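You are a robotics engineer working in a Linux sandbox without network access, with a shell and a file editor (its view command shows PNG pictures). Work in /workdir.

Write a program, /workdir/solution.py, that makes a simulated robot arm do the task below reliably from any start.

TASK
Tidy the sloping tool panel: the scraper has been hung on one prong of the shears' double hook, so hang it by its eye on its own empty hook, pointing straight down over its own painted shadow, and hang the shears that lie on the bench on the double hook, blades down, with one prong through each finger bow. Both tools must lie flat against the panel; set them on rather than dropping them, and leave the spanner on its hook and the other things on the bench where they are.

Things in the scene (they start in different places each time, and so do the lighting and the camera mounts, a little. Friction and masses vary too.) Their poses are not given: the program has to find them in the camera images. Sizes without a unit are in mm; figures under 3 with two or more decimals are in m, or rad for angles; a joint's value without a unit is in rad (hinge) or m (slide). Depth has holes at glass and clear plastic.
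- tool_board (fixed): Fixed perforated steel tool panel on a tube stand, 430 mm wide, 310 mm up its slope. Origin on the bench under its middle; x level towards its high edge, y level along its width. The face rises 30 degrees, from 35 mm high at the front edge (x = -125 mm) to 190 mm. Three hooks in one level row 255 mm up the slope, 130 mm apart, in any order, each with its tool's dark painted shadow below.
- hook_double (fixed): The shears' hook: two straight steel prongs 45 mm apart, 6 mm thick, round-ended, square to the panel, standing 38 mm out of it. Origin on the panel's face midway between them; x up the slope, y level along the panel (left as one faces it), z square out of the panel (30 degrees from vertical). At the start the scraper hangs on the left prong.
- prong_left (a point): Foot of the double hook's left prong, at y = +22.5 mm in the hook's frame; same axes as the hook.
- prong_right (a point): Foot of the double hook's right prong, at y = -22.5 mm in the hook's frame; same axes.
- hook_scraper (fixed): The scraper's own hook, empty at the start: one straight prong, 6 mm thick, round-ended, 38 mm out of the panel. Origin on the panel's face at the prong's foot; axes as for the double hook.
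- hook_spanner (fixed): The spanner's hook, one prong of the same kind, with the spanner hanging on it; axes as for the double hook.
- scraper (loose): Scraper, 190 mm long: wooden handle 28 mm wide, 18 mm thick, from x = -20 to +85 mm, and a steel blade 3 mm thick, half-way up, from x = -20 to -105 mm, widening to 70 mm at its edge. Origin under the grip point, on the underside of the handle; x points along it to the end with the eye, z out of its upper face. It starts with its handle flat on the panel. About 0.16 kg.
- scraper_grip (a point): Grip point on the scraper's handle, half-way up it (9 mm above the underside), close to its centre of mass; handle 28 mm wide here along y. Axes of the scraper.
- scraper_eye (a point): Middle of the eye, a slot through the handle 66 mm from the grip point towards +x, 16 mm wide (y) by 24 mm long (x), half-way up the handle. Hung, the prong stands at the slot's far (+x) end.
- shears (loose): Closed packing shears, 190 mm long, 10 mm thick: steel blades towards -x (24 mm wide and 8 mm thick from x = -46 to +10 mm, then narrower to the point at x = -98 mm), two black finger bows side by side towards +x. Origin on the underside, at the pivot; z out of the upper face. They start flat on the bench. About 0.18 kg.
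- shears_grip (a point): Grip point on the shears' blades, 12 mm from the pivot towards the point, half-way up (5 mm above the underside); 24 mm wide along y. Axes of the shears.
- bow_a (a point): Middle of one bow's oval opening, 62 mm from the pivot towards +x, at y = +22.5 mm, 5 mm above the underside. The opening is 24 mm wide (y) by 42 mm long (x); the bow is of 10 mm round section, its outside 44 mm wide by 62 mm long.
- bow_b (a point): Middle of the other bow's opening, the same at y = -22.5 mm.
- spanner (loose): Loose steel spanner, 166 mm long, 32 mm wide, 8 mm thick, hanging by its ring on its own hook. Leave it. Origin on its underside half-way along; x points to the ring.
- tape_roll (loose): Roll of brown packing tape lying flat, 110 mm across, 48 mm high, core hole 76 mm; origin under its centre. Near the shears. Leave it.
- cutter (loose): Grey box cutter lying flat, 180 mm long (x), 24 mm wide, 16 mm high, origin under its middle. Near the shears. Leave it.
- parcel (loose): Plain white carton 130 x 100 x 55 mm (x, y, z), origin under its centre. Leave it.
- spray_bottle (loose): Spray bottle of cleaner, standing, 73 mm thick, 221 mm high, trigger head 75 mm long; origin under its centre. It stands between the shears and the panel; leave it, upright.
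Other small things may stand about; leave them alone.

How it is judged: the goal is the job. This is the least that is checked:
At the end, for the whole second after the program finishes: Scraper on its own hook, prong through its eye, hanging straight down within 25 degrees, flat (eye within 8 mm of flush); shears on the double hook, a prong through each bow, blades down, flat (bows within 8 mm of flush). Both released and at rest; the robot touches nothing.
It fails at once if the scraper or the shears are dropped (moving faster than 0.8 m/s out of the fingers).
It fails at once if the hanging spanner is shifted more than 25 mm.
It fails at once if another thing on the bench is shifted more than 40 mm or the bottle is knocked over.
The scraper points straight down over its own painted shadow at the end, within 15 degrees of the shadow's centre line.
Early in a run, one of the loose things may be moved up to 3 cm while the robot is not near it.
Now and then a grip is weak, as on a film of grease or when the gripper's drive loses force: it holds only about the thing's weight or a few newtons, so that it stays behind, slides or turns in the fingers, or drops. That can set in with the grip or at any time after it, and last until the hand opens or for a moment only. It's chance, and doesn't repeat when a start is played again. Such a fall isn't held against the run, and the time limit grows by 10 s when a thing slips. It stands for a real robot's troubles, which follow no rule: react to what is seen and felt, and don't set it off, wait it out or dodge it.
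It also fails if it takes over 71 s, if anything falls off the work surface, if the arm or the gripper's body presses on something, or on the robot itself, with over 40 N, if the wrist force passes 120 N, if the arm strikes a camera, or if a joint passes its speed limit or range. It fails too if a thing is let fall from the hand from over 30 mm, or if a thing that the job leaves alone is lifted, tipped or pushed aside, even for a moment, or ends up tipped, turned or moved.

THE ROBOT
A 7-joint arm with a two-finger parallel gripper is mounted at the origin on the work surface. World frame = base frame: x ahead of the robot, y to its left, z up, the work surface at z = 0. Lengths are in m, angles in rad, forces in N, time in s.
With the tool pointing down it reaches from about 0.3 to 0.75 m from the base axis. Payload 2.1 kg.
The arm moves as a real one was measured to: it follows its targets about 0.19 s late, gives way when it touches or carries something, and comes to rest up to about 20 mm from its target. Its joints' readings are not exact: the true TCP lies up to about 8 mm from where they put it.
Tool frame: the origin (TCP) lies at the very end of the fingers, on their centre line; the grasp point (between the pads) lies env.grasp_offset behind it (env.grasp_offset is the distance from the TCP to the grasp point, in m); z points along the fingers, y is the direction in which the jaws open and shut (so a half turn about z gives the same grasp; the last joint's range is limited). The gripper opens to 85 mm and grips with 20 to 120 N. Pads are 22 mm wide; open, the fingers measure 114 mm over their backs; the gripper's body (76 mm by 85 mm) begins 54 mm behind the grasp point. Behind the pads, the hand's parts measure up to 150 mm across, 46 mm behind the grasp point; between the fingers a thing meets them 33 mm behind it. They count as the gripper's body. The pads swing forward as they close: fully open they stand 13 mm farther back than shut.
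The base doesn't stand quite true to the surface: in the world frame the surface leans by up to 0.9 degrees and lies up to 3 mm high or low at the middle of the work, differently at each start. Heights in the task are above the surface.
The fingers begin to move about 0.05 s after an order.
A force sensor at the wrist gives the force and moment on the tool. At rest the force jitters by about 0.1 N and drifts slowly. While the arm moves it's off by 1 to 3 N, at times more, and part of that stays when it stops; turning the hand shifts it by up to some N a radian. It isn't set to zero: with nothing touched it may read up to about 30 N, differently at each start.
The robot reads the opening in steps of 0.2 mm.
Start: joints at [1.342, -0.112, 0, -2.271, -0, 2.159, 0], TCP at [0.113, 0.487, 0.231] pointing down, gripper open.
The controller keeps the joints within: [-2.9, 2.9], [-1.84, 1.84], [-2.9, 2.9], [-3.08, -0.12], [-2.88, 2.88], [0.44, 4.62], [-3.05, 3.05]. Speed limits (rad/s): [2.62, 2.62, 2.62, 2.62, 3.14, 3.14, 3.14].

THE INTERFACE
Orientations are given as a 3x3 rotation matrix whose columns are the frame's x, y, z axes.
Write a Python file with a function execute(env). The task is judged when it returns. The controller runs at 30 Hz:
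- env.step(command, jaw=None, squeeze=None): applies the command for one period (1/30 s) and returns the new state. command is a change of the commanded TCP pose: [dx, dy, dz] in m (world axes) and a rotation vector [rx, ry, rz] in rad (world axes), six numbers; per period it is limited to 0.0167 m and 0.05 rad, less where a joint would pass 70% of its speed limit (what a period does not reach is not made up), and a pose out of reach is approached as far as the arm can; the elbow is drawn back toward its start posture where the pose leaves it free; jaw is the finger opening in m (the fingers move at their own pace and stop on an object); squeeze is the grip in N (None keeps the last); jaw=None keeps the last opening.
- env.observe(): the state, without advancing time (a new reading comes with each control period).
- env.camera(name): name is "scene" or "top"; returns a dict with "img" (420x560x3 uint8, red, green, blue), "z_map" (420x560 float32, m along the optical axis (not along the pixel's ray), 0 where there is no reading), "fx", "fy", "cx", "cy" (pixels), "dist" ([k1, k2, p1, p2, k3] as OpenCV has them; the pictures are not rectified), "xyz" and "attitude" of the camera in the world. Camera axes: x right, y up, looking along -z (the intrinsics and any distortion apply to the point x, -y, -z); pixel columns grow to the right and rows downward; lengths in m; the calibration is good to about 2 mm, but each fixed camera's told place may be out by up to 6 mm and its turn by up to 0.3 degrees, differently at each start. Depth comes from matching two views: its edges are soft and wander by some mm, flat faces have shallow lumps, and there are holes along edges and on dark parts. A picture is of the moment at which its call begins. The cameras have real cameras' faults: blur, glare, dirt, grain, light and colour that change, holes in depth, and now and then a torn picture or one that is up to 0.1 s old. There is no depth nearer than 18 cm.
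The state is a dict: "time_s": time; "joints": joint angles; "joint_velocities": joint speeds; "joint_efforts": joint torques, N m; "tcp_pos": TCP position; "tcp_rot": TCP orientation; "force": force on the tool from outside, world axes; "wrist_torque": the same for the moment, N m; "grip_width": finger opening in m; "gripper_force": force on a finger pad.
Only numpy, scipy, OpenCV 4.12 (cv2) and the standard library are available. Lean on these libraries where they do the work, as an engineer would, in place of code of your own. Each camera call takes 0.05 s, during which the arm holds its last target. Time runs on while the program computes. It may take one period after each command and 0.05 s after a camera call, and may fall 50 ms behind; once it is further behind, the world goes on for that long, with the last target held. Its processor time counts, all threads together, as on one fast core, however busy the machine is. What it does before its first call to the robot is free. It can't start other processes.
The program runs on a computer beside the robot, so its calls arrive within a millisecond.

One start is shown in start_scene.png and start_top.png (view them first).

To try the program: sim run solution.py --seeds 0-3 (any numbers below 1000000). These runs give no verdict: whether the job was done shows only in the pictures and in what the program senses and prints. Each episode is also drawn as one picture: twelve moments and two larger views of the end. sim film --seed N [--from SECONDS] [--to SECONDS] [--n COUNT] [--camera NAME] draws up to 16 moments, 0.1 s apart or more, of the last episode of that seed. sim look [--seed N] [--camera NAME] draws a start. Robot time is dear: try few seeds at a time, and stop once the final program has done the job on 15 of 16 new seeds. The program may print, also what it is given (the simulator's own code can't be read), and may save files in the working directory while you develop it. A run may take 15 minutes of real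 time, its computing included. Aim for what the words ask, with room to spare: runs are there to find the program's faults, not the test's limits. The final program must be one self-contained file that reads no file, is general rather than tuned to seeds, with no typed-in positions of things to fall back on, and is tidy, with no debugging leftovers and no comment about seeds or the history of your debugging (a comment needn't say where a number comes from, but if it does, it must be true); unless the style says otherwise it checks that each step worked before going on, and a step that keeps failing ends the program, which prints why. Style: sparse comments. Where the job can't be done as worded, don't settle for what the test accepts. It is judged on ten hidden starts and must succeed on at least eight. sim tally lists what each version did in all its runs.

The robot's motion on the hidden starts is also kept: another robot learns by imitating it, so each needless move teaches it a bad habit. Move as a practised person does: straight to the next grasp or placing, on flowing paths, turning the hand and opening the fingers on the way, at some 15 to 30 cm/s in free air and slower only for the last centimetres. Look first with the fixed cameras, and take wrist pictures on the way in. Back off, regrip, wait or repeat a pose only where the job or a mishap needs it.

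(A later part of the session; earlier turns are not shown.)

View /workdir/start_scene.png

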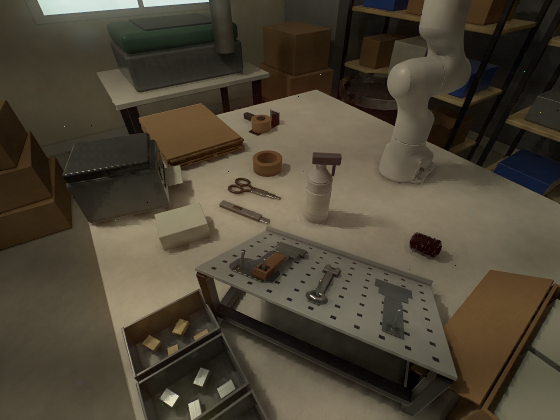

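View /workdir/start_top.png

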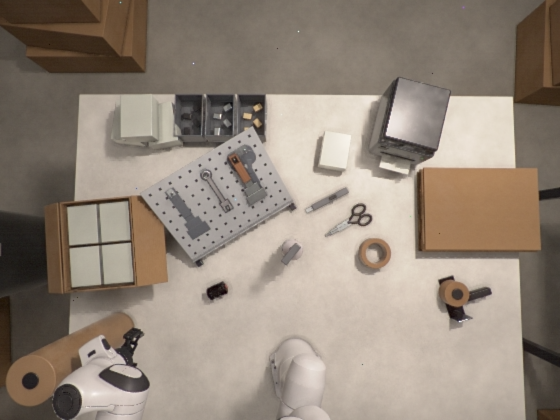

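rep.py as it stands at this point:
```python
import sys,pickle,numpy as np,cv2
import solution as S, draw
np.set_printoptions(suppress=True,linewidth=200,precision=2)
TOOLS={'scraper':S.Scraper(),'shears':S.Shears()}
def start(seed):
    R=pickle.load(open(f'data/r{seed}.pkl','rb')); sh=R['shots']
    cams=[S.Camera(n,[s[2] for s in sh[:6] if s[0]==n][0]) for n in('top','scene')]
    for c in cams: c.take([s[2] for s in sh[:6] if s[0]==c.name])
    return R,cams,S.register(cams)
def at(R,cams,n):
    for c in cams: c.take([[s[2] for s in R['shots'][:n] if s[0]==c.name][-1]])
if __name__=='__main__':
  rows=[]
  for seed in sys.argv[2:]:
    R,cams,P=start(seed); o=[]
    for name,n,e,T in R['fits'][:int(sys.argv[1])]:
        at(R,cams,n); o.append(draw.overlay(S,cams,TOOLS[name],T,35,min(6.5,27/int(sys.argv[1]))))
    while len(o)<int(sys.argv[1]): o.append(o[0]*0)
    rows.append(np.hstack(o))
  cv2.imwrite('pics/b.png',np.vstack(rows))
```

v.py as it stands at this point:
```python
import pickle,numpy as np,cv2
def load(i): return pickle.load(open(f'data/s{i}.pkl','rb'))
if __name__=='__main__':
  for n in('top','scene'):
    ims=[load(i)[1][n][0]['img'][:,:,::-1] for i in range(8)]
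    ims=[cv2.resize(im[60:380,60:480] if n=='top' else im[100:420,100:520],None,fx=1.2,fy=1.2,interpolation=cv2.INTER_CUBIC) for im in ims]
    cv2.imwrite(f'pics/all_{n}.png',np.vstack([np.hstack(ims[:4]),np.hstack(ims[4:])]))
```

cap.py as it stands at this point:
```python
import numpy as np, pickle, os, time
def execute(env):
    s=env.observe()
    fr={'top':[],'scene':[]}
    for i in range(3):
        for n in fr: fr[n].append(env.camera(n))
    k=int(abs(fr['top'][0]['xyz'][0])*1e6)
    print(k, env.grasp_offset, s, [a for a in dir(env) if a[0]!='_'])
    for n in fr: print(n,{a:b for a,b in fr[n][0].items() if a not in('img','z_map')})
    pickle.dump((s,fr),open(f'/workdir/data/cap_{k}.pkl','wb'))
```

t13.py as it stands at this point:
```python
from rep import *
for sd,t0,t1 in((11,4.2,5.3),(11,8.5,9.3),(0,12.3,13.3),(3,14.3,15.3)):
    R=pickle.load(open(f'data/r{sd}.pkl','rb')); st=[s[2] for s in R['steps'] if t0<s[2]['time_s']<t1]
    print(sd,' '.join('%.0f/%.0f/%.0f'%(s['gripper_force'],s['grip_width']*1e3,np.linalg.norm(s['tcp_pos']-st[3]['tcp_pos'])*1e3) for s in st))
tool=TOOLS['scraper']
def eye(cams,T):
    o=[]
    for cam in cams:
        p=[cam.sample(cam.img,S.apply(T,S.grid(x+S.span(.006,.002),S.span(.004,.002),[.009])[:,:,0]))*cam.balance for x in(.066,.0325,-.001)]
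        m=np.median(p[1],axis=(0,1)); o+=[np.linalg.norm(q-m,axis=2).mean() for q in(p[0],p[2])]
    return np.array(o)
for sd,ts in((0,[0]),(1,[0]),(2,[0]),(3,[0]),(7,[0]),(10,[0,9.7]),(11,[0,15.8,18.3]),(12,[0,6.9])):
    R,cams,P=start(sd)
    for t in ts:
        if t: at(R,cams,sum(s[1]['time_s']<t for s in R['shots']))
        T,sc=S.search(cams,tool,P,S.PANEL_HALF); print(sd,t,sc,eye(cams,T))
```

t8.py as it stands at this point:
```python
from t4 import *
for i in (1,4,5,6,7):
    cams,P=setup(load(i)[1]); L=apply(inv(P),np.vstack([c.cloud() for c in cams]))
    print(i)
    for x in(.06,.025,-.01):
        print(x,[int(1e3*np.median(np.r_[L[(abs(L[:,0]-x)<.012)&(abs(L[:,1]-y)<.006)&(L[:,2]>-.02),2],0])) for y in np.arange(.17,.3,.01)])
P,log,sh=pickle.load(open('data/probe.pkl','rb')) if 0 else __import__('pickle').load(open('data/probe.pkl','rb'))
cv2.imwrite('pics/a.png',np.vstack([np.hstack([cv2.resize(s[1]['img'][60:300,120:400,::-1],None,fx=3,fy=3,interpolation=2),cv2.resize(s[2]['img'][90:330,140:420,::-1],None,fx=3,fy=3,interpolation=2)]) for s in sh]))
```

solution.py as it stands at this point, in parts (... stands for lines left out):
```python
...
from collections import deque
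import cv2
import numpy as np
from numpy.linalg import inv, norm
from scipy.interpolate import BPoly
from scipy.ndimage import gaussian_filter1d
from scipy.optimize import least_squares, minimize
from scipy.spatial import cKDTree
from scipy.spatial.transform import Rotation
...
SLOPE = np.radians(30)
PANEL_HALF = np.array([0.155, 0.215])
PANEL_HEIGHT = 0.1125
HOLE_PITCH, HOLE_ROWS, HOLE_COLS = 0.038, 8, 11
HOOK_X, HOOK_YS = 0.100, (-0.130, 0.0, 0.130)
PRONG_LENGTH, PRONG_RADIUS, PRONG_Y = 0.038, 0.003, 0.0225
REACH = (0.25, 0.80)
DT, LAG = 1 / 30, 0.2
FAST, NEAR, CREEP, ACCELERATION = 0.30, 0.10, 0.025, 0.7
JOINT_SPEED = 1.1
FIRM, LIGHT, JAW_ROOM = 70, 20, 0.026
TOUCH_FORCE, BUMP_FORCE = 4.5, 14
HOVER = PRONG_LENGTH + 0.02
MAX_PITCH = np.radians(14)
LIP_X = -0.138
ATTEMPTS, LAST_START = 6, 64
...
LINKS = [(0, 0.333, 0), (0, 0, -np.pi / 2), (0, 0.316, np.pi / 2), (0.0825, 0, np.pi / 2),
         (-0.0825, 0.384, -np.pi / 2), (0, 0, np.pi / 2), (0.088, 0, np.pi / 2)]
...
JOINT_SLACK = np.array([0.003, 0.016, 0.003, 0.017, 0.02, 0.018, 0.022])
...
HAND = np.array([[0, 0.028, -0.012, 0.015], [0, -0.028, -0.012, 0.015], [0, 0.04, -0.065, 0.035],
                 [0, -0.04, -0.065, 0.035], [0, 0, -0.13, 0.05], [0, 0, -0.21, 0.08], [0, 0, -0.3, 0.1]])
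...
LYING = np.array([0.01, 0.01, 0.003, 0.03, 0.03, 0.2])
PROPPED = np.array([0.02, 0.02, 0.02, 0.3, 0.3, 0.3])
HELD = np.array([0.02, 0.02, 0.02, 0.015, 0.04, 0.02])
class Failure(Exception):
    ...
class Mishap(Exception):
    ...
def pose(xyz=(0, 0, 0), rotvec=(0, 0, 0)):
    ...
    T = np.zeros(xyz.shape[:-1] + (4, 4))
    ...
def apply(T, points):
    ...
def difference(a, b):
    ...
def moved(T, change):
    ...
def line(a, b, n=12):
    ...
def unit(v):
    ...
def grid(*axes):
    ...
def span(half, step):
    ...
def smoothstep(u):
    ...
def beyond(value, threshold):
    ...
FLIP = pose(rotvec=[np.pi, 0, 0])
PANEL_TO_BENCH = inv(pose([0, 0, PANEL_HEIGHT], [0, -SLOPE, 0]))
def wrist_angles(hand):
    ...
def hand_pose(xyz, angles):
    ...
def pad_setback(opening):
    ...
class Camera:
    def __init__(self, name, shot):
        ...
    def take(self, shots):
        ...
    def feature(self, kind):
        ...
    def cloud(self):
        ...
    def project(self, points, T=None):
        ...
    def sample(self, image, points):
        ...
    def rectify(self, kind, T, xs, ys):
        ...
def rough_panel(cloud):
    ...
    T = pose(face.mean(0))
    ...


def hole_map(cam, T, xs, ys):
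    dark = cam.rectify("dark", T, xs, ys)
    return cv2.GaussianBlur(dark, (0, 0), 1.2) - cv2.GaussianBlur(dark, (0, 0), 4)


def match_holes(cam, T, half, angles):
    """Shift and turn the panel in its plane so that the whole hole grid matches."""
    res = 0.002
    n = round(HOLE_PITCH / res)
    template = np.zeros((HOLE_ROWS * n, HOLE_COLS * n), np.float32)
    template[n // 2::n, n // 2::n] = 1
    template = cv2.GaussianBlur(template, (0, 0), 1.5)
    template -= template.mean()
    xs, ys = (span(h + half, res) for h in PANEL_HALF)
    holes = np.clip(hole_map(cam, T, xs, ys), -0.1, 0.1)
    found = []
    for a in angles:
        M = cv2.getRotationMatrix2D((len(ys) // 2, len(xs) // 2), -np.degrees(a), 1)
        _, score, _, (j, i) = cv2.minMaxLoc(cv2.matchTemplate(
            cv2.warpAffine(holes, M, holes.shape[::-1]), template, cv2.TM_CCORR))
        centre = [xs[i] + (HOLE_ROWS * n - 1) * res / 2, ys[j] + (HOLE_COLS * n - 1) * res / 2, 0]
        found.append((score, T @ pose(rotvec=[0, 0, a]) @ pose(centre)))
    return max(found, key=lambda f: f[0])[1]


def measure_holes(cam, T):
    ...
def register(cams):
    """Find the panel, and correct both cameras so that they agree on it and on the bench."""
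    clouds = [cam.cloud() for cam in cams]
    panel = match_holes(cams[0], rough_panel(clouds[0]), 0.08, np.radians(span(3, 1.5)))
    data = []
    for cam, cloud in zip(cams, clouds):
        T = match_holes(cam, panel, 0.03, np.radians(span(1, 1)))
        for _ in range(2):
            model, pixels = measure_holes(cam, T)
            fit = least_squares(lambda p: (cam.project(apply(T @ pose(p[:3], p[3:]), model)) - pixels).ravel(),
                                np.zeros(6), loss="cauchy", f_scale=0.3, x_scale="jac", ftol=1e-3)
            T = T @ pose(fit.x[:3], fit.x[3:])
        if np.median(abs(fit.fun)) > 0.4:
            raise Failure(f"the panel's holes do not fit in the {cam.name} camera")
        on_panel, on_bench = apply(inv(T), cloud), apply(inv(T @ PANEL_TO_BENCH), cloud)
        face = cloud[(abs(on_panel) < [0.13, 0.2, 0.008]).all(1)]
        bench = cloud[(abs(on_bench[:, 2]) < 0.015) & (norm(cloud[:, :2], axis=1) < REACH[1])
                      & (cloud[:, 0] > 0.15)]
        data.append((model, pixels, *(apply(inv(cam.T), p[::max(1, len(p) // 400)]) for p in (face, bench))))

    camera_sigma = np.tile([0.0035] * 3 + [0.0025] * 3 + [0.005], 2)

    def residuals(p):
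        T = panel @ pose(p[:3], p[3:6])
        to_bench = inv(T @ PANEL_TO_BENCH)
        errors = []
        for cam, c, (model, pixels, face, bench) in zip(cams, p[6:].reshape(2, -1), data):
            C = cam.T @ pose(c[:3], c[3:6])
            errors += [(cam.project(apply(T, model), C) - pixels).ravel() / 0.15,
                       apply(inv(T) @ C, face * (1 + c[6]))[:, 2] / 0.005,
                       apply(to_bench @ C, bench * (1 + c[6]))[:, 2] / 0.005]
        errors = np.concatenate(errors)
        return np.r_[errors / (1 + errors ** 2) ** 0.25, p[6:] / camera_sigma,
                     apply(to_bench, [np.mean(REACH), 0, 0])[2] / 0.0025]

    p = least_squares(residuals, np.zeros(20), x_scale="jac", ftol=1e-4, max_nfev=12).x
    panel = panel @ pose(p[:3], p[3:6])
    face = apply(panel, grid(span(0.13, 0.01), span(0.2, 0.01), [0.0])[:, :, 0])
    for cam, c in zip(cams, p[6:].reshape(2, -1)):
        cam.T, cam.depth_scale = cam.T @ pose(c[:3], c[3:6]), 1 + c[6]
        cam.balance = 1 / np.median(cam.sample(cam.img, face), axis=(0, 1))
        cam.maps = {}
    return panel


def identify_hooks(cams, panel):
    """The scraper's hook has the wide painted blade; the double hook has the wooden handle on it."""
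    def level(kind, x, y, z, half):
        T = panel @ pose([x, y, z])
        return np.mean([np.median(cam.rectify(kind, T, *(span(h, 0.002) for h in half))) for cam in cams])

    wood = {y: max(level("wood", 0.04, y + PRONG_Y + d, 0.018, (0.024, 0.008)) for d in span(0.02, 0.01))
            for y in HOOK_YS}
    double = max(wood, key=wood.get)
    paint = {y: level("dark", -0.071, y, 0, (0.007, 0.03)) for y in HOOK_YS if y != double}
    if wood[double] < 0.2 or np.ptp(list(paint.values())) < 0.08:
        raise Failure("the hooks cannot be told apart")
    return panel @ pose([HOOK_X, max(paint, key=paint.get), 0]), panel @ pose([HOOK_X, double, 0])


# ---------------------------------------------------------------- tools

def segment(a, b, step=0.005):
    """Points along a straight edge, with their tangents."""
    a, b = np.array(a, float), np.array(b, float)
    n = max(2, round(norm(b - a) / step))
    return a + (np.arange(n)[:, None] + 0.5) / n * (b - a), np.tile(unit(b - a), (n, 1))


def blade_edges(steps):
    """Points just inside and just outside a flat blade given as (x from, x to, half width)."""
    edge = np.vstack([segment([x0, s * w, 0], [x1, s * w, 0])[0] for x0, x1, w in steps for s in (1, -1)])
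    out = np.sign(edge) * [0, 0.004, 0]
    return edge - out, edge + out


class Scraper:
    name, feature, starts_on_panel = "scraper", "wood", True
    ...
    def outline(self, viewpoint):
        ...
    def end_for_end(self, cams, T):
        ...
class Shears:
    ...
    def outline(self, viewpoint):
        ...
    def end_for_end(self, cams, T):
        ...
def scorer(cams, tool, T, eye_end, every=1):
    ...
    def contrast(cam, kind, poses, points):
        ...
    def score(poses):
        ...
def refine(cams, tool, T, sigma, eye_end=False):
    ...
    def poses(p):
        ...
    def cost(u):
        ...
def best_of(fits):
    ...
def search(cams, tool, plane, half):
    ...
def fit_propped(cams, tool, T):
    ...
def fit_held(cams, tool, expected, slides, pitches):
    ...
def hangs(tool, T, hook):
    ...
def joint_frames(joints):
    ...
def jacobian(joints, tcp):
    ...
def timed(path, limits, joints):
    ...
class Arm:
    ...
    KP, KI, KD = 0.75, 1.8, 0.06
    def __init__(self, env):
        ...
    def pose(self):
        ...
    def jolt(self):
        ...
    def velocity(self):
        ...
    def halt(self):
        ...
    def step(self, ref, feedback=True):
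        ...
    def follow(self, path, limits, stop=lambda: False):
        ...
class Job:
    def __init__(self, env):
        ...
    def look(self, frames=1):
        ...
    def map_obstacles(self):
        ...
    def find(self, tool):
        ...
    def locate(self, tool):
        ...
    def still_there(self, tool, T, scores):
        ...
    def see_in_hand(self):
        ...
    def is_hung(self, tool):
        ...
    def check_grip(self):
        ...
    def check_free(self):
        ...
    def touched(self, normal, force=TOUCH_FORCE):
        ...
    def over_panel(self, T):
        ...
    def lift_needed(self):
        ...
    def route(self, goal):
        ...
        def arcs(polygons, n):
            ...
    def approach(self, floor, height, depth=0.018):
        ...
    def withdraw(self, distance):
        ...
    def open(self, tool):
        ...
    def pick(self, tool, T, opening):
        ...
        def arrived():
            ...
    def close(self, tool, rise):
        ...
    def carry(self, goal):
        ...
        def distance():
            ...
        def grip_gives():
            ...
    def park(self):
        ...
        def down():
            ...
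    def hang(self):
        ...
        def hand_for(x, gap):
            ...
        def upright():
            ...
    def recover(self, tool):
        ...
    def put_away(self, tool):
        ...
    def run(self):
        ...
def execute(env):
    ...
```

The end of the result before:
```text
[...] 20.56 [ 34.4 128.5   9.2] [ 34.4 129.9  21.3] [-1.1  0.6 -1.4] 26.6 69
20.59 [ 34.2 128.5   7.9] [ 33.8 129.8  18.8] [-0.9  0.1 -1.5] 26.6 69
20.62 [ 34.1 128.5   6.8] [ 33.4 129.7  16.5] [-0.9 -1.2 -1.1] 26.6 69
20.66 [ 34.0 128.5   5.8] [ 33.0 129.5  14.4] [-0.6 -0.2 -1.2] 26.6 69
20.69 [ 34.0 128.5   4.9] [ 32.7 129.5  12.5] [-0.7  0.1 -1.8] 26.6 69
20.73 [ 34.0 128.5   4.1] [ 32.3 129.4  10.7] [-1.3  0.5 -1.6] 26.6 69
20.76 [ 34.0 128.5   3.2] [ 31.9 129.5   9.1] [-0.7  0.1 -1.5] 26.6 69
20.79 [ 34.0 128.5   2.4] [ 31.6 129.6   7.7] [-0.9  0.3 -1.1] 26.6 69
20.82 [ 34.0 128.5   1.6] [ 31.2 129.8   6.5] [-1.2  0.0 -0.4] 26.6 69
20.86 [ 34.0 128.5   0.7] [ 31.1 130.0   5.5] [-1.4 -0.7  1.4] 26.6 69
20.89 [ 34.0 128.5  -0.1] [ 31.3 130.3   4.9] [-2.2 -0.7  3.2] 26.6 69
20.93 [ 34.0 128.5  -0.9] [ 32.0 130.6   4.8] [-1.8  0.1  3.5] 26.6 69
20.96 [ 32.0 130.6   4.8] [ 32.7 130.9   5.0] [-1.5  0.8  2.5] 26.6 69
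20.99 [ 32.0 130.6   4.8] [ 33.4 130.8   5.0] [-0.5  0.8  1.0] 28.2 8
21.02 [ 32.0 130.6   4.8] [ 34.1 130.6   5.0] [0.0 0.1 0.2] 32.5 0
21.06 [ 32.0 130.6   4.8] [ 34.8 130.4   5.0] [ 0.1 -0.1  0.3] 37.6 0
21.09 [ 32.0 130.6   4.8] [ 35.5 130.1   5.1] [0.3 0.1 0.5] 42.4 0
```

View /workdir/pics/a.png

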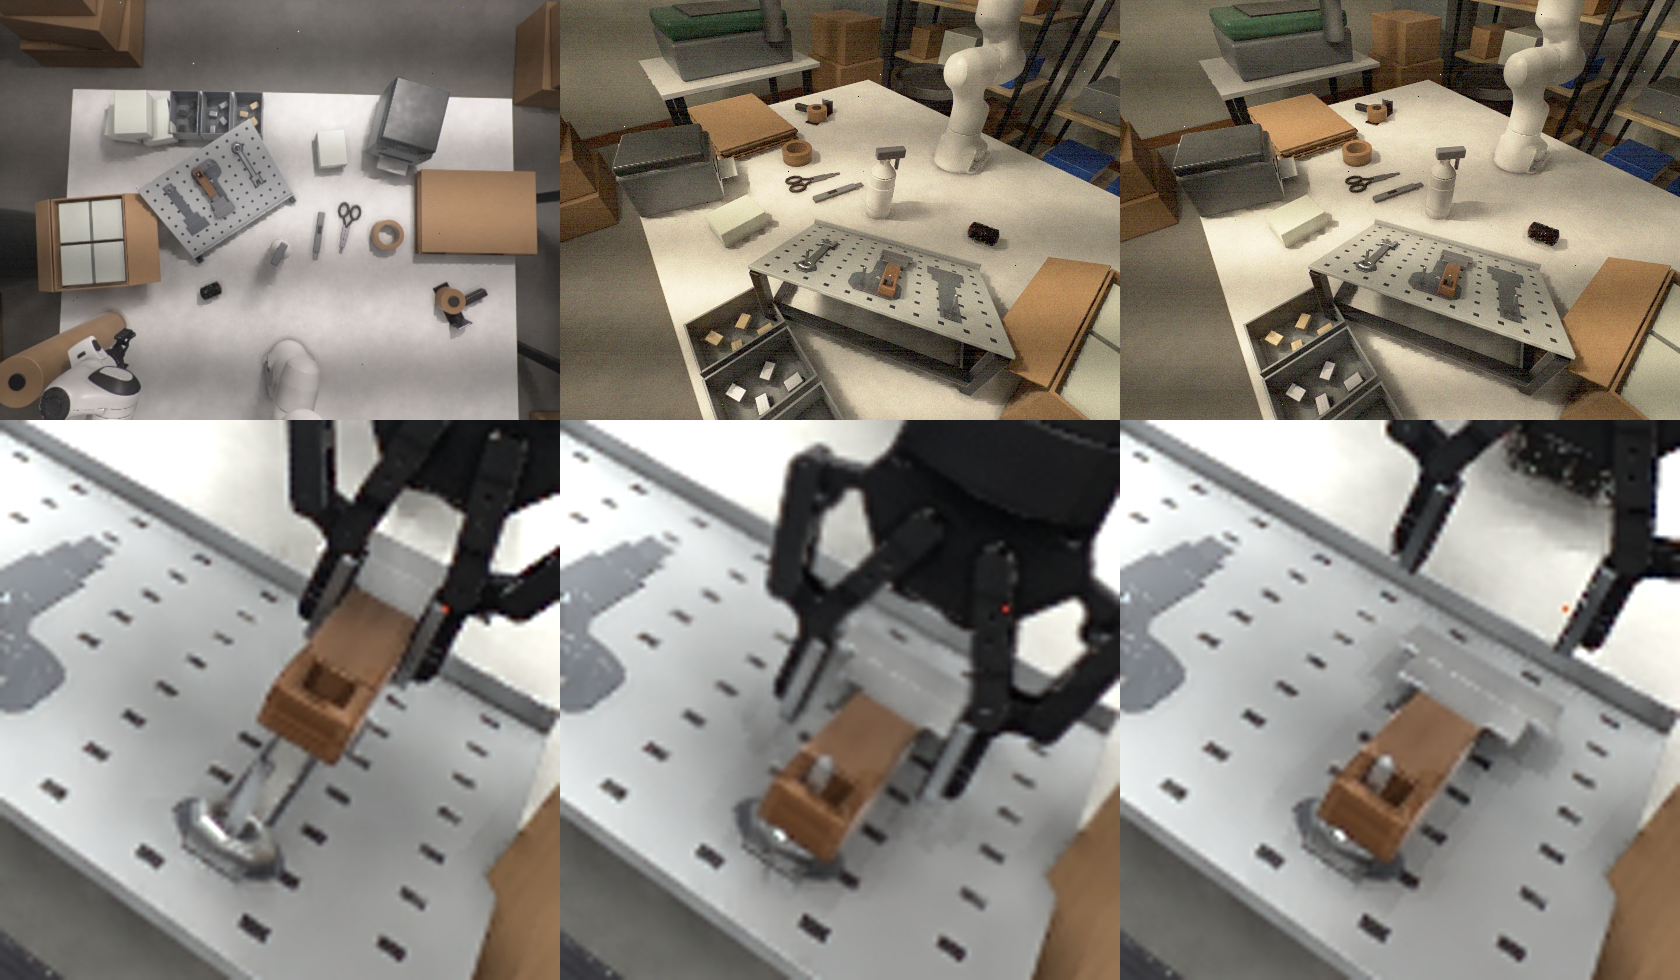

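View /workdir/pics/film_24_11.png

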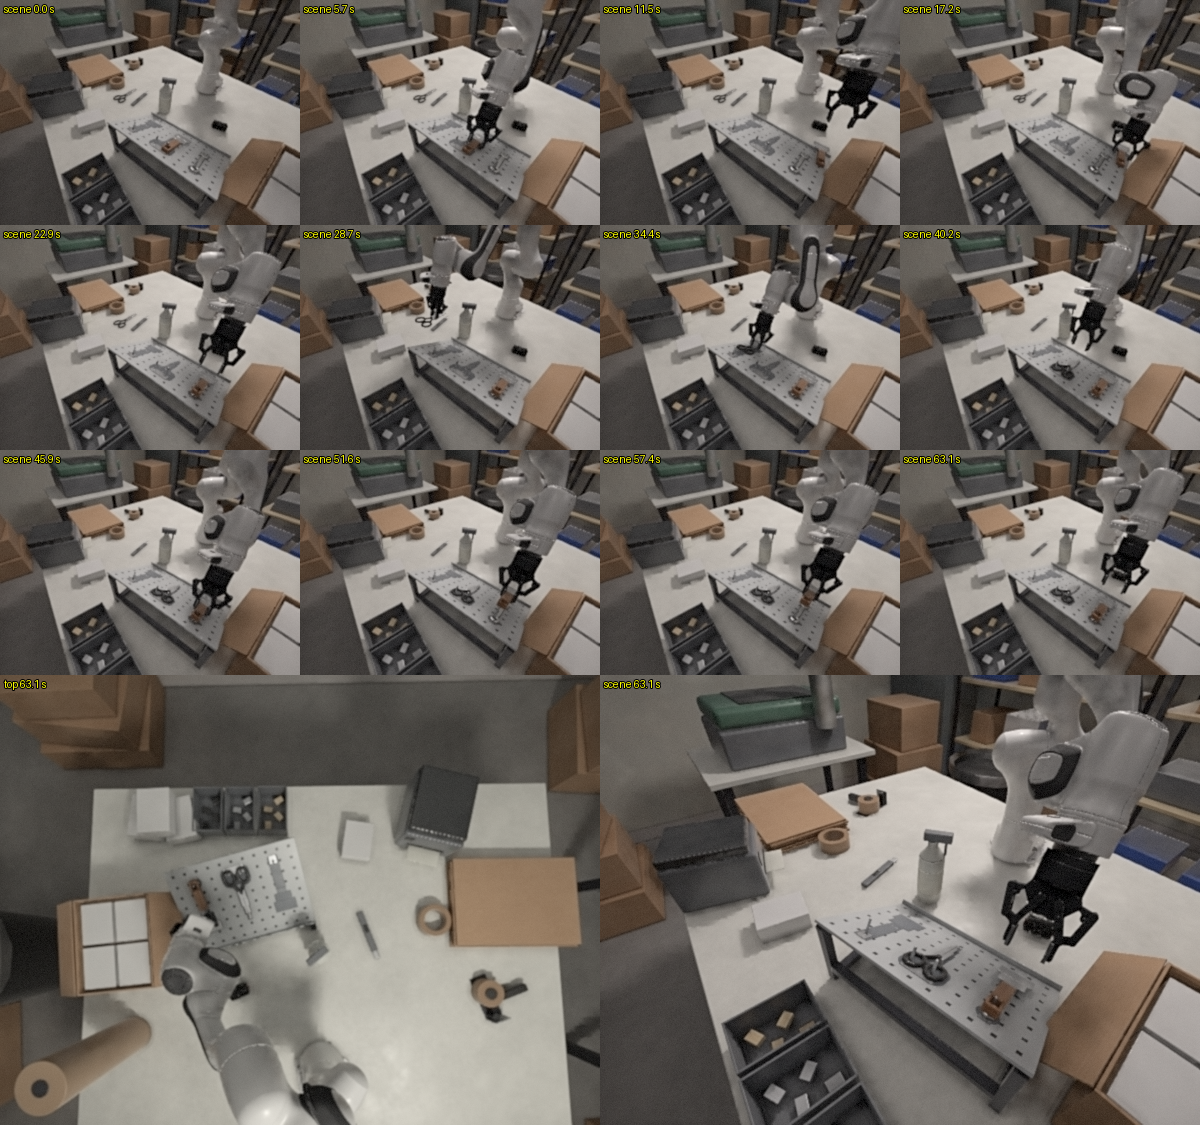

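```bash
cd /workdir; cat > cap.py <<'E'
import numpy as np, pickle
def execute(env):
    s=env.observe()
    fr={n:[env.camera(n) for _ in range(3)] for n in('top','scene')}
    k=int(abs(fr['top'][0]['xyz'][0])*1e6); print('rec',k)
    pickle.dump((s,fr),open(f'/workdir/data/cap_{k}.pkl','wb'))
E
sim run cap.py --seeds 100-131 > last.txt; python3 - <<'P'
import re,os,pickle
for s,k in re.findall(r'seed (\d+): (?:.|\n)*?rec (\d+)',open('last.txt').read()): os.rename(f'data/cap_{k}.pkl',f'data/s{s}.pkl')
for sd in(10,11,12,13,14,15):
    sh=pickle.load(open(f'data/r{sd}.pkl','rb'))['shots'][:6]; pickle.dump((sh[0][1],{n:[s[2] for s in sh if s[0]==n] for n in('top','scene')}),open(f'data/s{sd}.pkl','wb'))
P
cat > allp.py <<'E'
from rep import *
from v import load
SEEDS=list(range(8))+list(range(10,16))+list(range(100,132))
def setup(i):
    fr=load(i)[1]; cams=[S.Camera(n,fr[n][0]) for n in('top','scene')]
    for c in cams: c.take(fr[c.name])
    T0=[c.T.copy() for c in cams]; P=S.register(cams)
    return cams,P,[np.linalg.norm(c.T[:3,3]-t[:3,3])*1e3 for c,t in zip(cams,T0)]
if __name__=='__main__':
  o=[]
  for i in SEEDS:
    try: cams,P,d=setup(i)
    except S.Failure as e: print(i,e); continue
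    pts=S.apply(P,S.grid(-S.span(.17,.002),-S.span(.23,.002),[0.])[:,:,0])
    im=np.vstack([np.uint8(np.clip(c.sample(c.img,pts)*c.balance*170,0,255))[...,::-1] for c in cams]).copy(); cv2.putText(im,str(i),(2,14),0,.5,(0,0,255)); o.append(im)
    print(i,np.round(d,1),end='; ')
  while len(o)%8: o.append(o[0]*0)
  cv2.imwrite('pics/a.png',np.vstack([np.hstack(o[i:i+8]) for i in range(0,len(o),8)]))
E
python3 allp.py
```

View /workdir/pics/a.png

```text
0 [3.8 4.8]; 1 [3.5 4.6]; 2 [3.9 5.4]; 3 [2.1 3.1]; 4 [2.3 4.7]; 5 [3.1 1.5]; 6 [2.9 3.6]; 7 [1.5 1.5]; 10 [2.9 3. ]; 11 [2.2 2.8]; 12 [1.5 2.5]; 13 [4.2 3.4]; 14 [14.  14.2]; 15 [2.8 5.4]; 100 [4.4 5.2]; 101 [3.1 2.4]; 102 [4.1 4.9]; 103 [5.5 5.5]; 104 [3.2 1.3]; 105 [16.6 17.2]; 106 [2.8 2.4]; 107 [4.2 4.1]; 108 [2.9 3.6]; 109 [6.6 6.2]; 110 [1.3 3.9]; 111 [4.1 4. ]; 112 [3.7 4.1]; 113 [4.6 4.8]; 114 [3.3 4.2]; 115 [2.6 2.6]; 116 [13.8 19.1]; 117 [3.7 3.7]; 118 [2.7 4.3]; 119 [4.  4.1]; 120 [3.  1.7]; 121 [2.3 2.4]; 122 [15.6 15.6]; 123 [2.3 2.8]; 124 [5.2 5.1]; 125 [2.7 1.4]; 126 [14.4 14.6]; 127 [2.  2.2]; 128 [3.8 5. ]; 129 [3.3 2.9]; 130 [11.7 17.9]; 131 [2.4 3.8];
```

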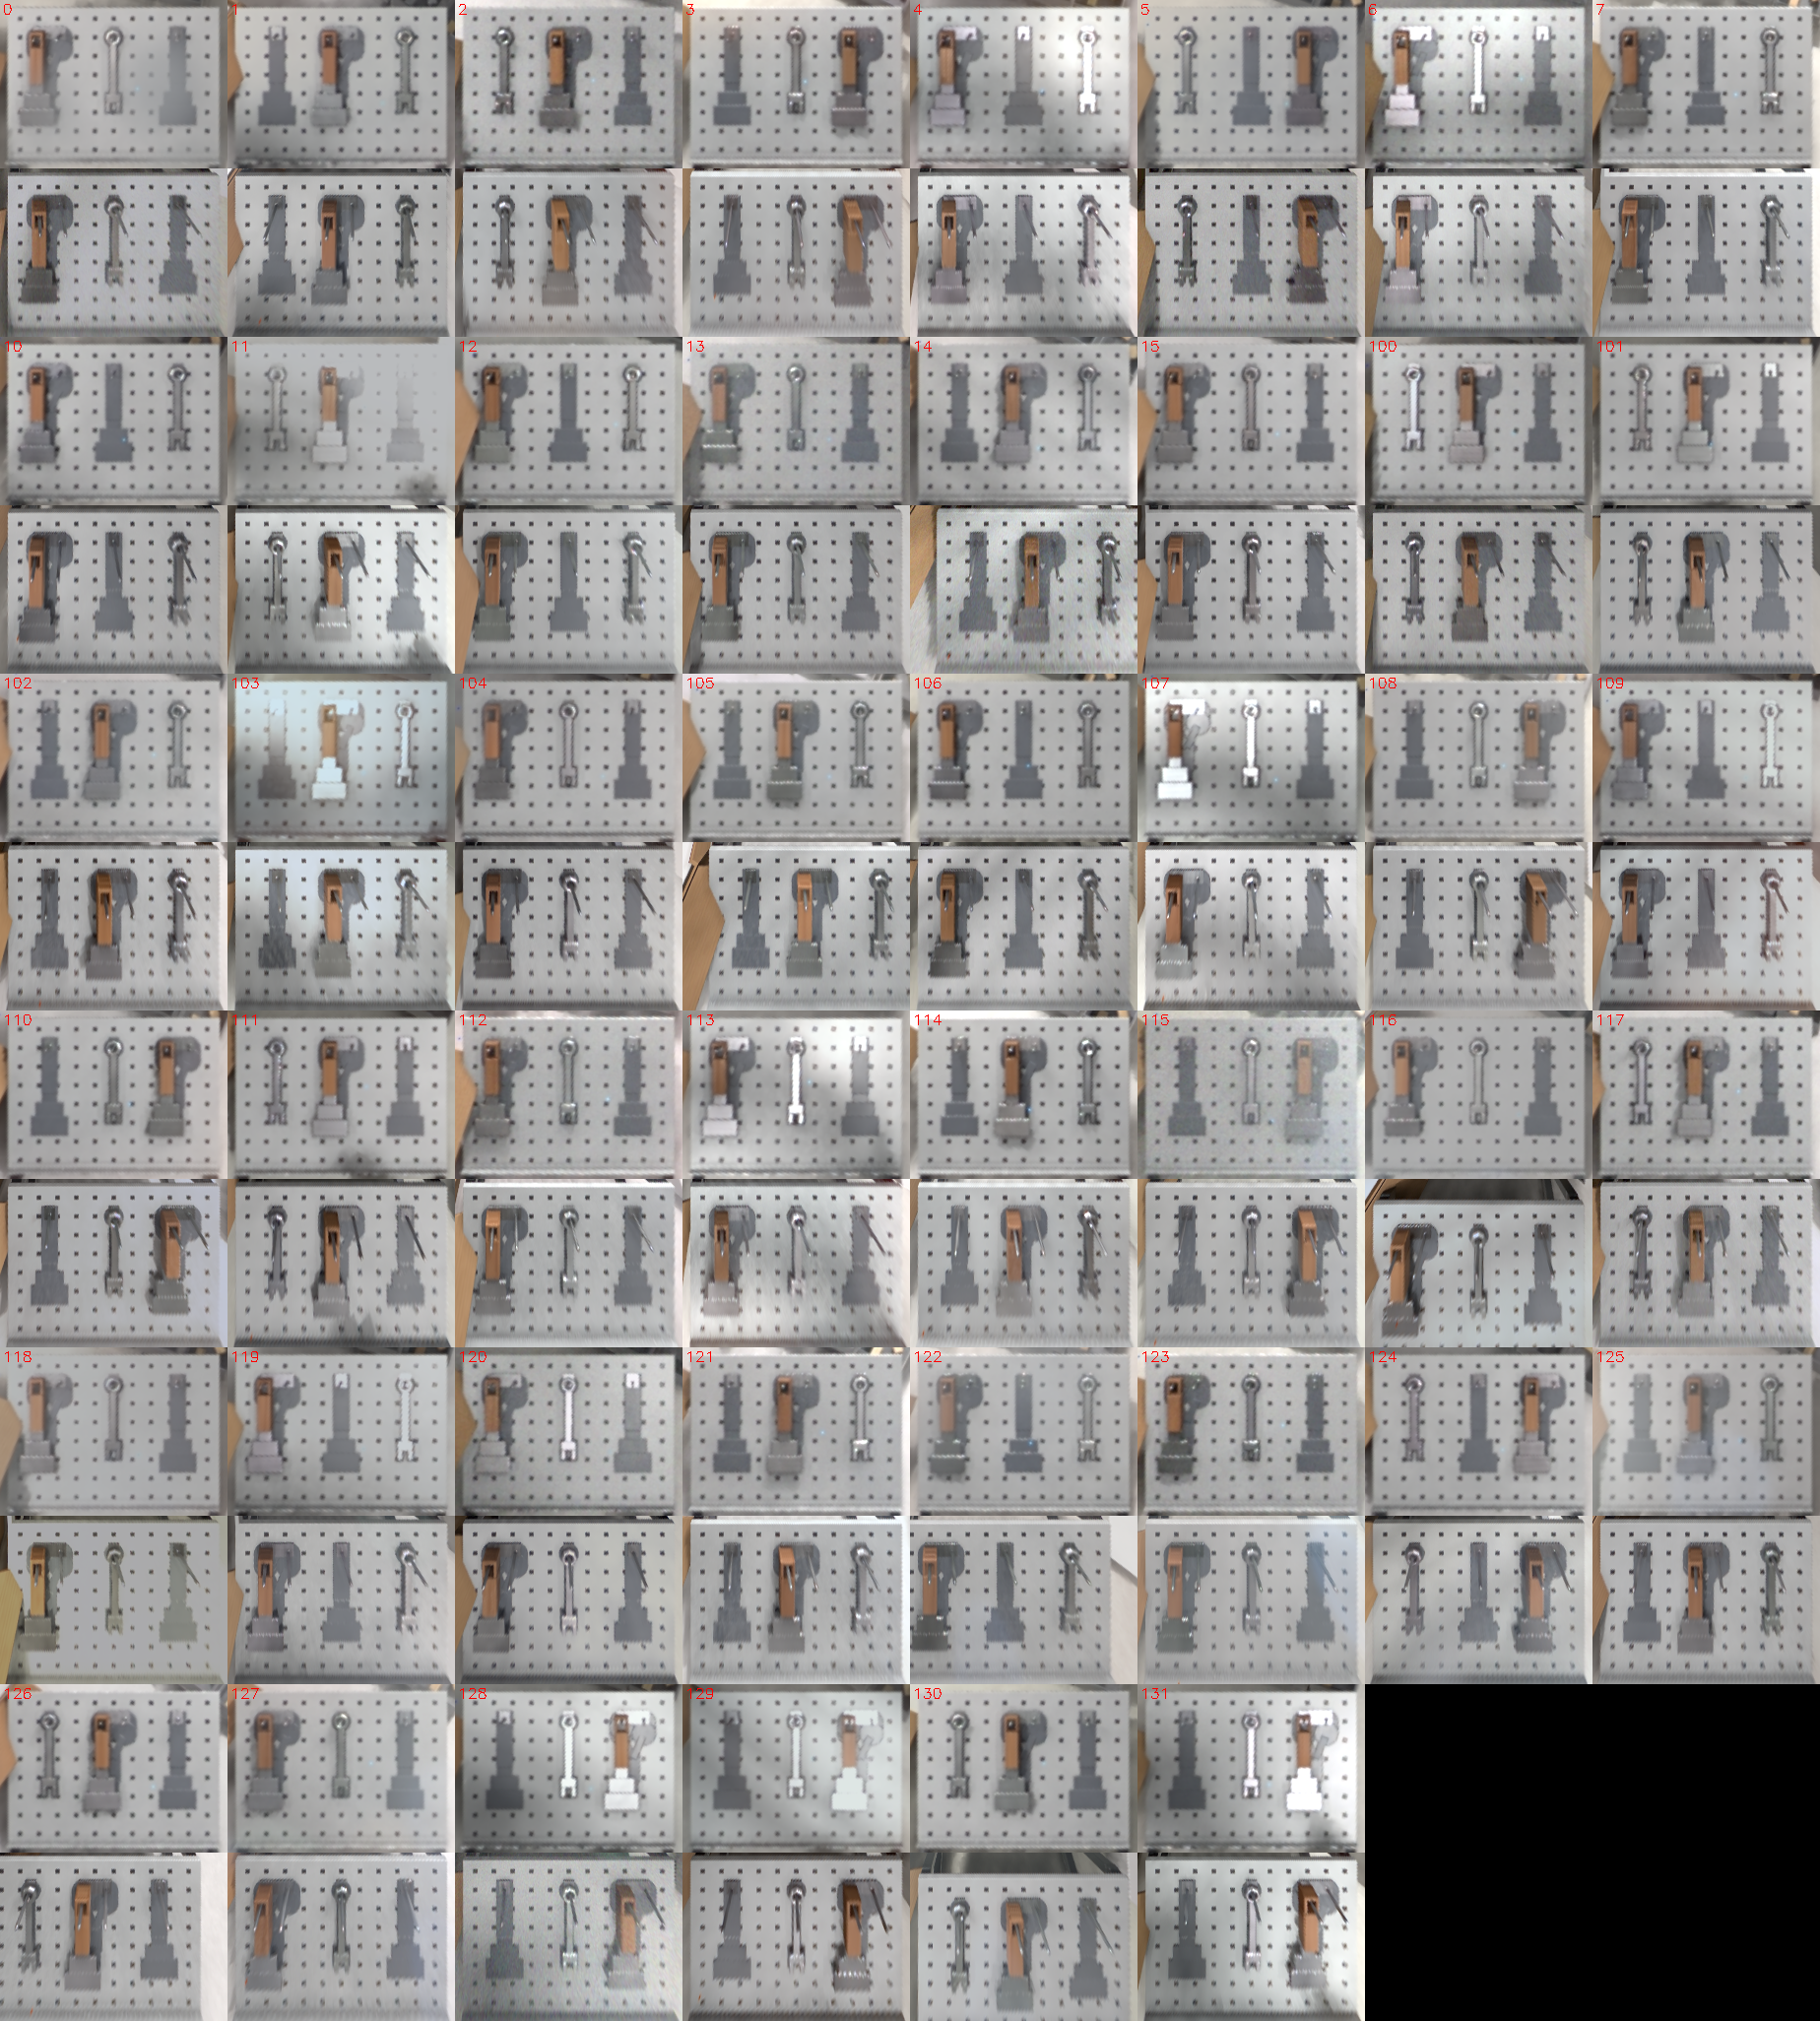

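```bash
cd /workdir; python3 - <<'E'
s=open('solution.py').read()
def rep(a,b):
    global s
    assert s.count(a)==1,(s.count(a),a)
    s=s.replace(a,b)
rep('''def match_holes(cam, T, half, angles):
    """Shift and turn the panel in its plane so that the whole hole grid matches."""
''','''def match_holes(cam, cloud, T, angles):
    """Shift and turn the panel in its plane: the holes give the exact place, the depth outline the right row."""
''')
rep("xs, ys = (span(h + half, res) for h in PANEL_HALF)\n    holes = np.clip","xs, ys = (span(h + HOLE_PITCH, res) for h in PANEL_HALF)\n    holes = np.clip")
rep('''    return max(found, key=lambda f: f[0])[1]
''','''    T = max(found, key=lambda f: f[0])[1]
    local = apply(inv(T), cloud)
    face = local[(abs(local[:, 2]) < 0.007) & (cloud[:, 2] > 0.025)]
    shifts = grid(span(2, 1), span(2, 1), [0]).reshape(-1, 3) * HOLE_PITCH
    return T @ pose(max(shifts, key=lambda d: (abs(face - d)[:, :2] < PANEL_HALF).all(1).sum()))
''')
rep('''    panel = match_holes(cams[0], rough_panel(clouds[0]), 0.08, np.radians(span(3, 1.5)))
    data = []
    for cam, cloud in zip(cams, clouds):
        T = match_holes(cam, panel, 0.03, np.radians(span(1, 1)))
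''','''    panel = match_holes(cams[0], clouds[0], rough_panel(clouds[0]), np.radians(span(4.5, 1.5)))
    data = []
    for cam, cloud in zip(cams, clouds):
        local = apply(inv(panel), cloud)
        height = np.median(local[(abs(local) < [0.13, 0.18, 0.025]).all(1), 2])
        T = match_holes(cam, cloud, panel @ pose([0, 0, height]), np.radians(span(1, 1)))
''')
rep('''    panel = panel @ pose(p[:3], p[3:6])
    face =''','''    if abs(p[6:] / camera_sigma).max() > 3.5:
        raise Failure("the cameras disagree about the panel")
    panel = panel @ pose(p[:3], p[3:6])
    face =''')
a=s.index("def identify_hooks"); b=s.index("# ---------------------------------------------------------------- tools")
s=s[:a]+'''def identify_hooks(cams, panel):
    """The double hook has the wooden handle on it. The scraper's has the painted blade and no spanner."""
    def level(cam, kind, x, y, z, half):
        return np.median(cam.rectify(kind, panel @ pose([x, y, z]), *(span(h, 0.002) for h in half)))

    def wood(y):
        return max(np.mean([level(cam, "wood", 0.04, y + PRONG_Y + d, 0.018, (0.024, 0.008)) for cam in cams])
                   for d in span(0.02, 0.01))

    def painted_edge(y):
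        return max(level(cam, "dark", -0.078, y, 0, (0.002, 0.03)) - level(cam, "dark", -0.090, y, 0, (0.002, 0.03))
                   for cam in cams)

    def relief(y):
        side = abs(local[:, 1] - y)
        return local[side < 0.007, 2].mean() - local[(side > 0.025) & (side < 0.05), 2].mean()

    local = apply(inv(panel), np.vstack([cam.cloud() for cam in cams]))
    local = local[(abs(local - [0.015, 0, 0]) < [0.055, 0.2, 0.015]).all(1)]
    double = max(HOOK_YS, key=wood)
    evidence = {y: painted_edge(y) / 0.3 - relief(y) / 0.005 for y in HOOK_YS if y != double}
    identify_hooks.d=[wood(y) for y in HOOK_YS],[(painted_edge(y),relief(y)*1e3) for y in sorted(evidence,key=evidence.get)],np.ptp(list(evidence.values()))
    if wood(double) < 0.15 or np.ptp(list(evidence.values())) < 0.5:
        raise Failure("the hooks cannot be told apart")
    return panel @ pose([HOOK_X, max(evidence, key=evidence.get), 0]), panel @ pose([HOOK_X, double, 0])


'''+s[b:]
open('solution.py','w').write(s)
E
cat > t15.py <<'E'
from allp import *
import time
class Env:
    def __init__(s,i): s.s,s.fr=load(i); s.n={'top':0,'scene':0}
    def observe(s): return s.s
    def camera(s,n): s.n[n]+=1; return s.fr[n][(s.n[n]-1)%3]
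for i in SEEDS:
    t=time.process_time(); e=Env(i); J=S.Job(e); J.map_obstacles(); a,b=J.tools; I=np.linalg.inv
    T,sc=J.find(a); dt=time.process_time()-t; U,su=J.find(b); d=getattr(S.identify_hooks,'d',[[0],[0],0])
    print('%3d %.2f'%(i,dt),np.array([np.linalg.norm(c.T[:3,3]-e.fr[c.name][0]['xyz'])*1e3 for c in J.cams]).round(),[int(round((I(J.panel)@J.hooks[k])[1,3]*1e3)) for k in J.tools],np.sort(d[0])[-2:],np.ravel(d[1]),'%.1f'%d[2],(I(J.hooks[b])@T)[:3,3].round(4)*1e3,sc,su,U[:2,3],'%.0f'%np.degrees(np.arctan2(U[1,0],U[0,0])))
E
OPENBLAS_NUM_THREADS=1 python3 t15.py
```

```text
  0 0.26 [4. 5.] [-130, 130] [0.04 0.56] [0.   5.57 0.24 1.42] 1.6 [-75.6  22.9   8.1] [0.3  0.82] [0.55 0.79] [ 0.45 -0.24] 17
  1 0.25 [4. 5.] [130, 0] [0.02 0.6 ] [-0.01  6.85  0.29  1.69] 2.0 [-75.6  23.    8.3] [0.38 0.72] [0.62 0.94] [ 0.5 -0.3] 72
  2 0.24 [4. 5.] [-130, 0] [-0.    0.66] [0.01 6.19 0.36 1.23] 2.2 [-74.2  22.1   8.4] [0.47 0.66] [0.72 0.92] [ 0.47 -0.26] 41
  3 0.23 [2. 3.] [130, -130] [0.02 0.56] [0.01 5.61 0.37 1.17] 2.1 [-75.4  22.3   7.9] [0.38 0.55] [0.66 1.  ] [ 0.52 -0.3 ] 58
  4 0.22 [2. 5.] [0, 130] [0.02 0.51] [-0.04  4.16  0.27  1.21] 1.6 [-75.7  22.5   8. ] [0.39 0.72] [0.58 0.79] [ 0.51 -0.23] -1
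  5 0.22 [3. 1.] [0, -130] [0.02 0.59] [-0.    5.84  0.36  1.75] 2.0 [-76.6  21.    7. ] [0.37 0.73] [0.54 0.98] [ 0.46 -0.21] 27
  6 0.24 [3. 4.] [-130, 130] [-0.   0.6] [ 0.01  6.35  0.32 -0.35] 2.4 [-75.6  22.6   8.4] [0.5  0.75] [0.56 0.85] [ 0.48 -0.2 ] 41
  7 0.24 [2. 1.] [0, 130] [0.   0.62] [0.01 5.46 0.41 1.35] 2.2 [-75.3  23.3   7.9] [0.4  0.76] [0.69 0.84] [ 0.46 -0.3 ] -67
 10 0.22 [3. 3.] [0, 130] [0.   0.62] [-0.    5.28  0.38  1.29] 2.1 [-75.7  23.4   8. ] [0.44 0.68] [0.56 0.8 ] [ 0.49 -0.29] -35
 11 0.22 [2. 3.] [-130, 0] [0.02 0.51] [0.   5.8  0.21 0.18] 1.8 [-75.8  21.7   7.8] [0.29 0.58] [0.41 0.73] [ 0.48 -0.26] 12
 12 0.22 [2. 3.] [0, 130] [0.01 0.64] [-0.01  5.28  0.37  2.76] 1.8 [-75.5  23.    7.9] [0.47 0.73] [0.61 0.53] [ 0.5  -0.21] 57
 13 0.23 [4. 3.] [-130, 130] [0.   0.52] [0.   6.04 0.32 2.09] 1.8 [-74.4  22.5   9.6] [0.25 0.69] [0.52 0.97] [ 0.5 -0.2] 35
 14 0.22 [4. 4.] [130, 0] [0.01 0.55] [0.01 6.37 0.35 1.22] 2.2 [-75.6  22.5   8.6] [0.34 0.71] [0.61 0.9 ] [ 0.47 -0.2 ] -12
 15 0.23 [3. 5.] [-130, 130] [0.03 0.64] [0.   5.68 0.38 1.45] 2.1 [-75.3  23.1   8.4] [0.4  0.74] [0.6  1.01] [ 0.47 -0.21] 70
100 0.22 [4. 5.] [-130, 0] [0.   0.54] [-0.01  6.77  0.37  1.88] 2.3 [-75.9  21.6   7.9] [0.33 0.63] [0.58 0.77] [ 0.52 -0.19] -28
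101 0.22 [3. 2.] [-130, 0] [0.03 0.58] [0.01 6.54 0.32 0.91] 2.2 [-75.5  22.3   8.4] [0.35 0.64] [0.56 0.71] [ 0.48 -0.27] -39
102 0.23 [4. 5.] [130, 0] [0.   0.67] [0.01 6.31 0.31 0.63] 2.1 [-75.6  22.8   8.8] [0.38 0.82] [0.5  0.73] [ 0.52 -0.3 ] -67
103 0.24 [5. 6.] [130, 0] [-0.01  0.53] [-0.01  5.12  0.31  1.28] 1.8 [-74.8  22.1   8.7] [0.36 0.59] [0.58 0.87] [ 0.5  -0.33] 37
104 0.22 [3. 1.] [-130, 130] [0.   0.63] [0.01 6.38 0.37 1.33] 2.2 [-75.8  22.9   8.1] [0.39 0.8 ] [0.65 0.72] [ 0.49 -0.28] -67
105 0.24 [5. 7.] [130, 0] [0.01 0.62] [-0.01  4.19  0.35  0.94] 1.9 [-75.1  22.7   7.6] [0.4  0.82] [0.64 0.88] [ 0.49 -0.21] -22
106 0.24 [3. 2.] [0, 130] [0.03 0.66] [-0.02  6.29  0.4   0.37] 2.6 [-75.4  22.7   7.9] [0.47 0.84] [0.58 0.86] [ 0.45 -0.28] -62
107 0.24 [4. 4.] [-130, 130] [0.01 0.66] [0.02 5.37 0.27 1.59] 1.6 [-76.   23.2   8.2] [0.45 0.74] [0.64 0.86] [ 0.52 -0.27] 34
108 0.40 [3. 4.] [130, -130] [0.01 0.49] [0.01 6.31 0.37 0.87] 2.3 [-74.4  22.2   9.2] [0.26 0.53] [0.54 1.01] [ 0.45 -0.26] 60
109 0.24 [7. 6.] [0, 130] [0.05 0.54] [0.   5.94 0.35 1.45] 2.1 [-75.6  23.2   7.7] [0.37 0.72] [0.5  0.63] [ 0.48 -0.32] 38
110 0.24 [1. 4.] [130, -130] [0.03 0.6 ] [ 0.01  6.4   0.35 -0.49] 2.5 [-75.7  23.4   9. ] [0.35 0.5 ] [0.49 0.87] [ 0.5  -0.22] 48
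111 0.23 [4. 4.] [-130, 0] [0.01 0.65] [0.   5.88 0.32 0.87] 2.1 [-75.6  22.5   8.6] [0.4  0.75] [0.61 0.75] [ 0.5  -0.25] -8
112 0.22 [4. 4.] [-130, 130] [-0.01  0.64] [0.02 6.32 0.34 2.12] 1.9 [-75.2  22.6   7.7] [0.42 0.76] [0.49 0.77] [ 0.47 -0.21] -70
113 0.23 [5. 5.] [-130, 130] [0.   0.56] [0.02 5.81 0.25 0.81] 1.8 [-75.4  22.5   7.5] [0.38 0.69] [0.57 0.85] [ 0.48 -0.28] 75
114 0.23 [3. 4.] [130, 0] [0.02 0.55] [0.01 4.95 0.39 2.5 ] 1.8 [-75.1  22.2   7.7] [0.4  0.55] [0.65 0.81] [ 0.48 -0.2 ] -54
115 0.39 [3. 3.] [130, -130] [0.01 0.45] [0.01 6.62 0.3  2.  ] 1.9 [-74.   23.1   9.8] [0.19 0.53] [0.52 0.73] [ 0.46 -0.27] -34
116 0.21 [1. 1.] [-130, 130] [0.01 0.57] [0.02 5.58 0.33 2.29] 1.7 [-75.7  23.3   8.1] [0.34 0.61] [0.24 1.  ] [ 0.5  -0.24] 48
117 0.22 [4. 4.] [-130, 0] [0.01 0.55] [0.   5.79 0.37 2.02] 2.0 [-75.4  21.8   8.1] [0.4  0.62] [0.68 0.82] [ 0.45 -0.19] -50
118 0.22 [3. 4.] [-130, 130] [0.06 0.53] [0.   6.87 0.3  1.99] 2.0 [-75.5  22.3   8.2] [0.3  0.76] [0.49 0.73] [ 0.5  -0.26] 19
119 0.23 [4. 4.] [0, 130] [0.   0.56] [-0.02  5.74  0.28  2.12] 1.7 [-75.7  22.4   8. ] [0.39 0.7 ] [0.57 0.57] [ 0.49 -0.3 ] -72
120 0.23 [3. 2.] [-130, 130] [0.01 0.56] [-0.01  6.5   0.27  1.39] 1.9 [-74.8  22.7   8.7] [0.37 0.64] [0.57 0.86] [ 0.51 -0.23] 40
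121 0.23 [2. 2.] [130, 0] [0.   0.59] [0.01 5.44 0.36 0.75] 2.1 [-74.7  22.4   8.7] [0.37 0.68] [0.7  0.86] [ 0.46 -0.21] -0
122 0.23 [2. 3.] [0, 130] [0.01 0.43] [0.   3.42 0.38 0.95] 1.8 [-75.2  22.7   7.7] [0.22 0.73] [0.71 0.93] [ 0.49 -0.26] 59
123 0.21 [2. 3.] [-130, 130] [0.01 0.55] [-0.    4.86  0.39  1.15] 2.0 [-74.5  22.9   8. ] [0.48 0.59] [0.27 0.58] [ 0.49 -0.19] -2
124 0.37 [5. 5.] [0, -130] [0.01 0.51] [-0.02  6.31  0.35  0.08] 2.5 [-75.9  22.3   8.7] [0.35 0.39] [0.61 0.57] [ 0.52 -0.28] -33
125 0.20 [3. 1.] [130, 0] [0.01 0.48] [0.   5.54 0.24 0.47] 1.8 [-75.4  22.9   7.8] [0.22 0.76] [0.42 0.73] [ 0.48 -0.19] -52
126 0.22 [3. 3.] [-130, 0] [0.   0.67] [0.   5.45 0.36 1.02] 2.1 [-75.5  22.8   8.5] [0.4  0.77] [0.64 1.02] [ 0.47 -0.2 ] 63
127 0.22 [2. 2.] [-130, 130] [0.   0.53] [0.01 5.58 0.23 0.48] 1.8 [-75.6  23.4   8. ] [0.35 0.56] [0.44 0.65] [ 0.44 -0.24] -50
128 0.37 [4. 5.] [130, -130] [-0.    0.52] [-0.01  6.29  0.3   1.23] 2.0 [-74.9  21.9   8.5] [0.38 0.33] [0.56 0.47] [ 0.53 -0.2 ] 74
129 0.23 [3. 3.] [130, -130] [0.   0.47] [0.   6.73 0.33 1.58] 2.1 [-75.2  21.7   8.1] [0.21 0.67] [0.52 0.73] [ 0.47 -0.24] -28
130 0.22 [3. 3.] [-130, 0] [-0.    0.55] [-0.    6.27  0.36  0.83] 2.3 [-74.2  22.7   8.7] [0.42 0.56] [0.58 0.8 ] [ 0.44 -0.28] 50
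Traceback (most recent call last):
  File "/workdir/t15.py", line 8, in <module>
    t=time.process_time(); e=Env(i); J=S.Job(e); J.map_obstacles(); a,b=J.tools; I=np.linalg.inv
                                       ~~~~~^^^
  File "/workdir/solution.py", line 670, in __init__
    self.panel = register(self.cams)
                 ~~~~~~~~^^^^^^^^^^^
  File "/workdir/solution.py", line 317, in register
    raise Failure("the cameras disagree about the panel")
solution.Failure: the cameras disagree about the panel
```

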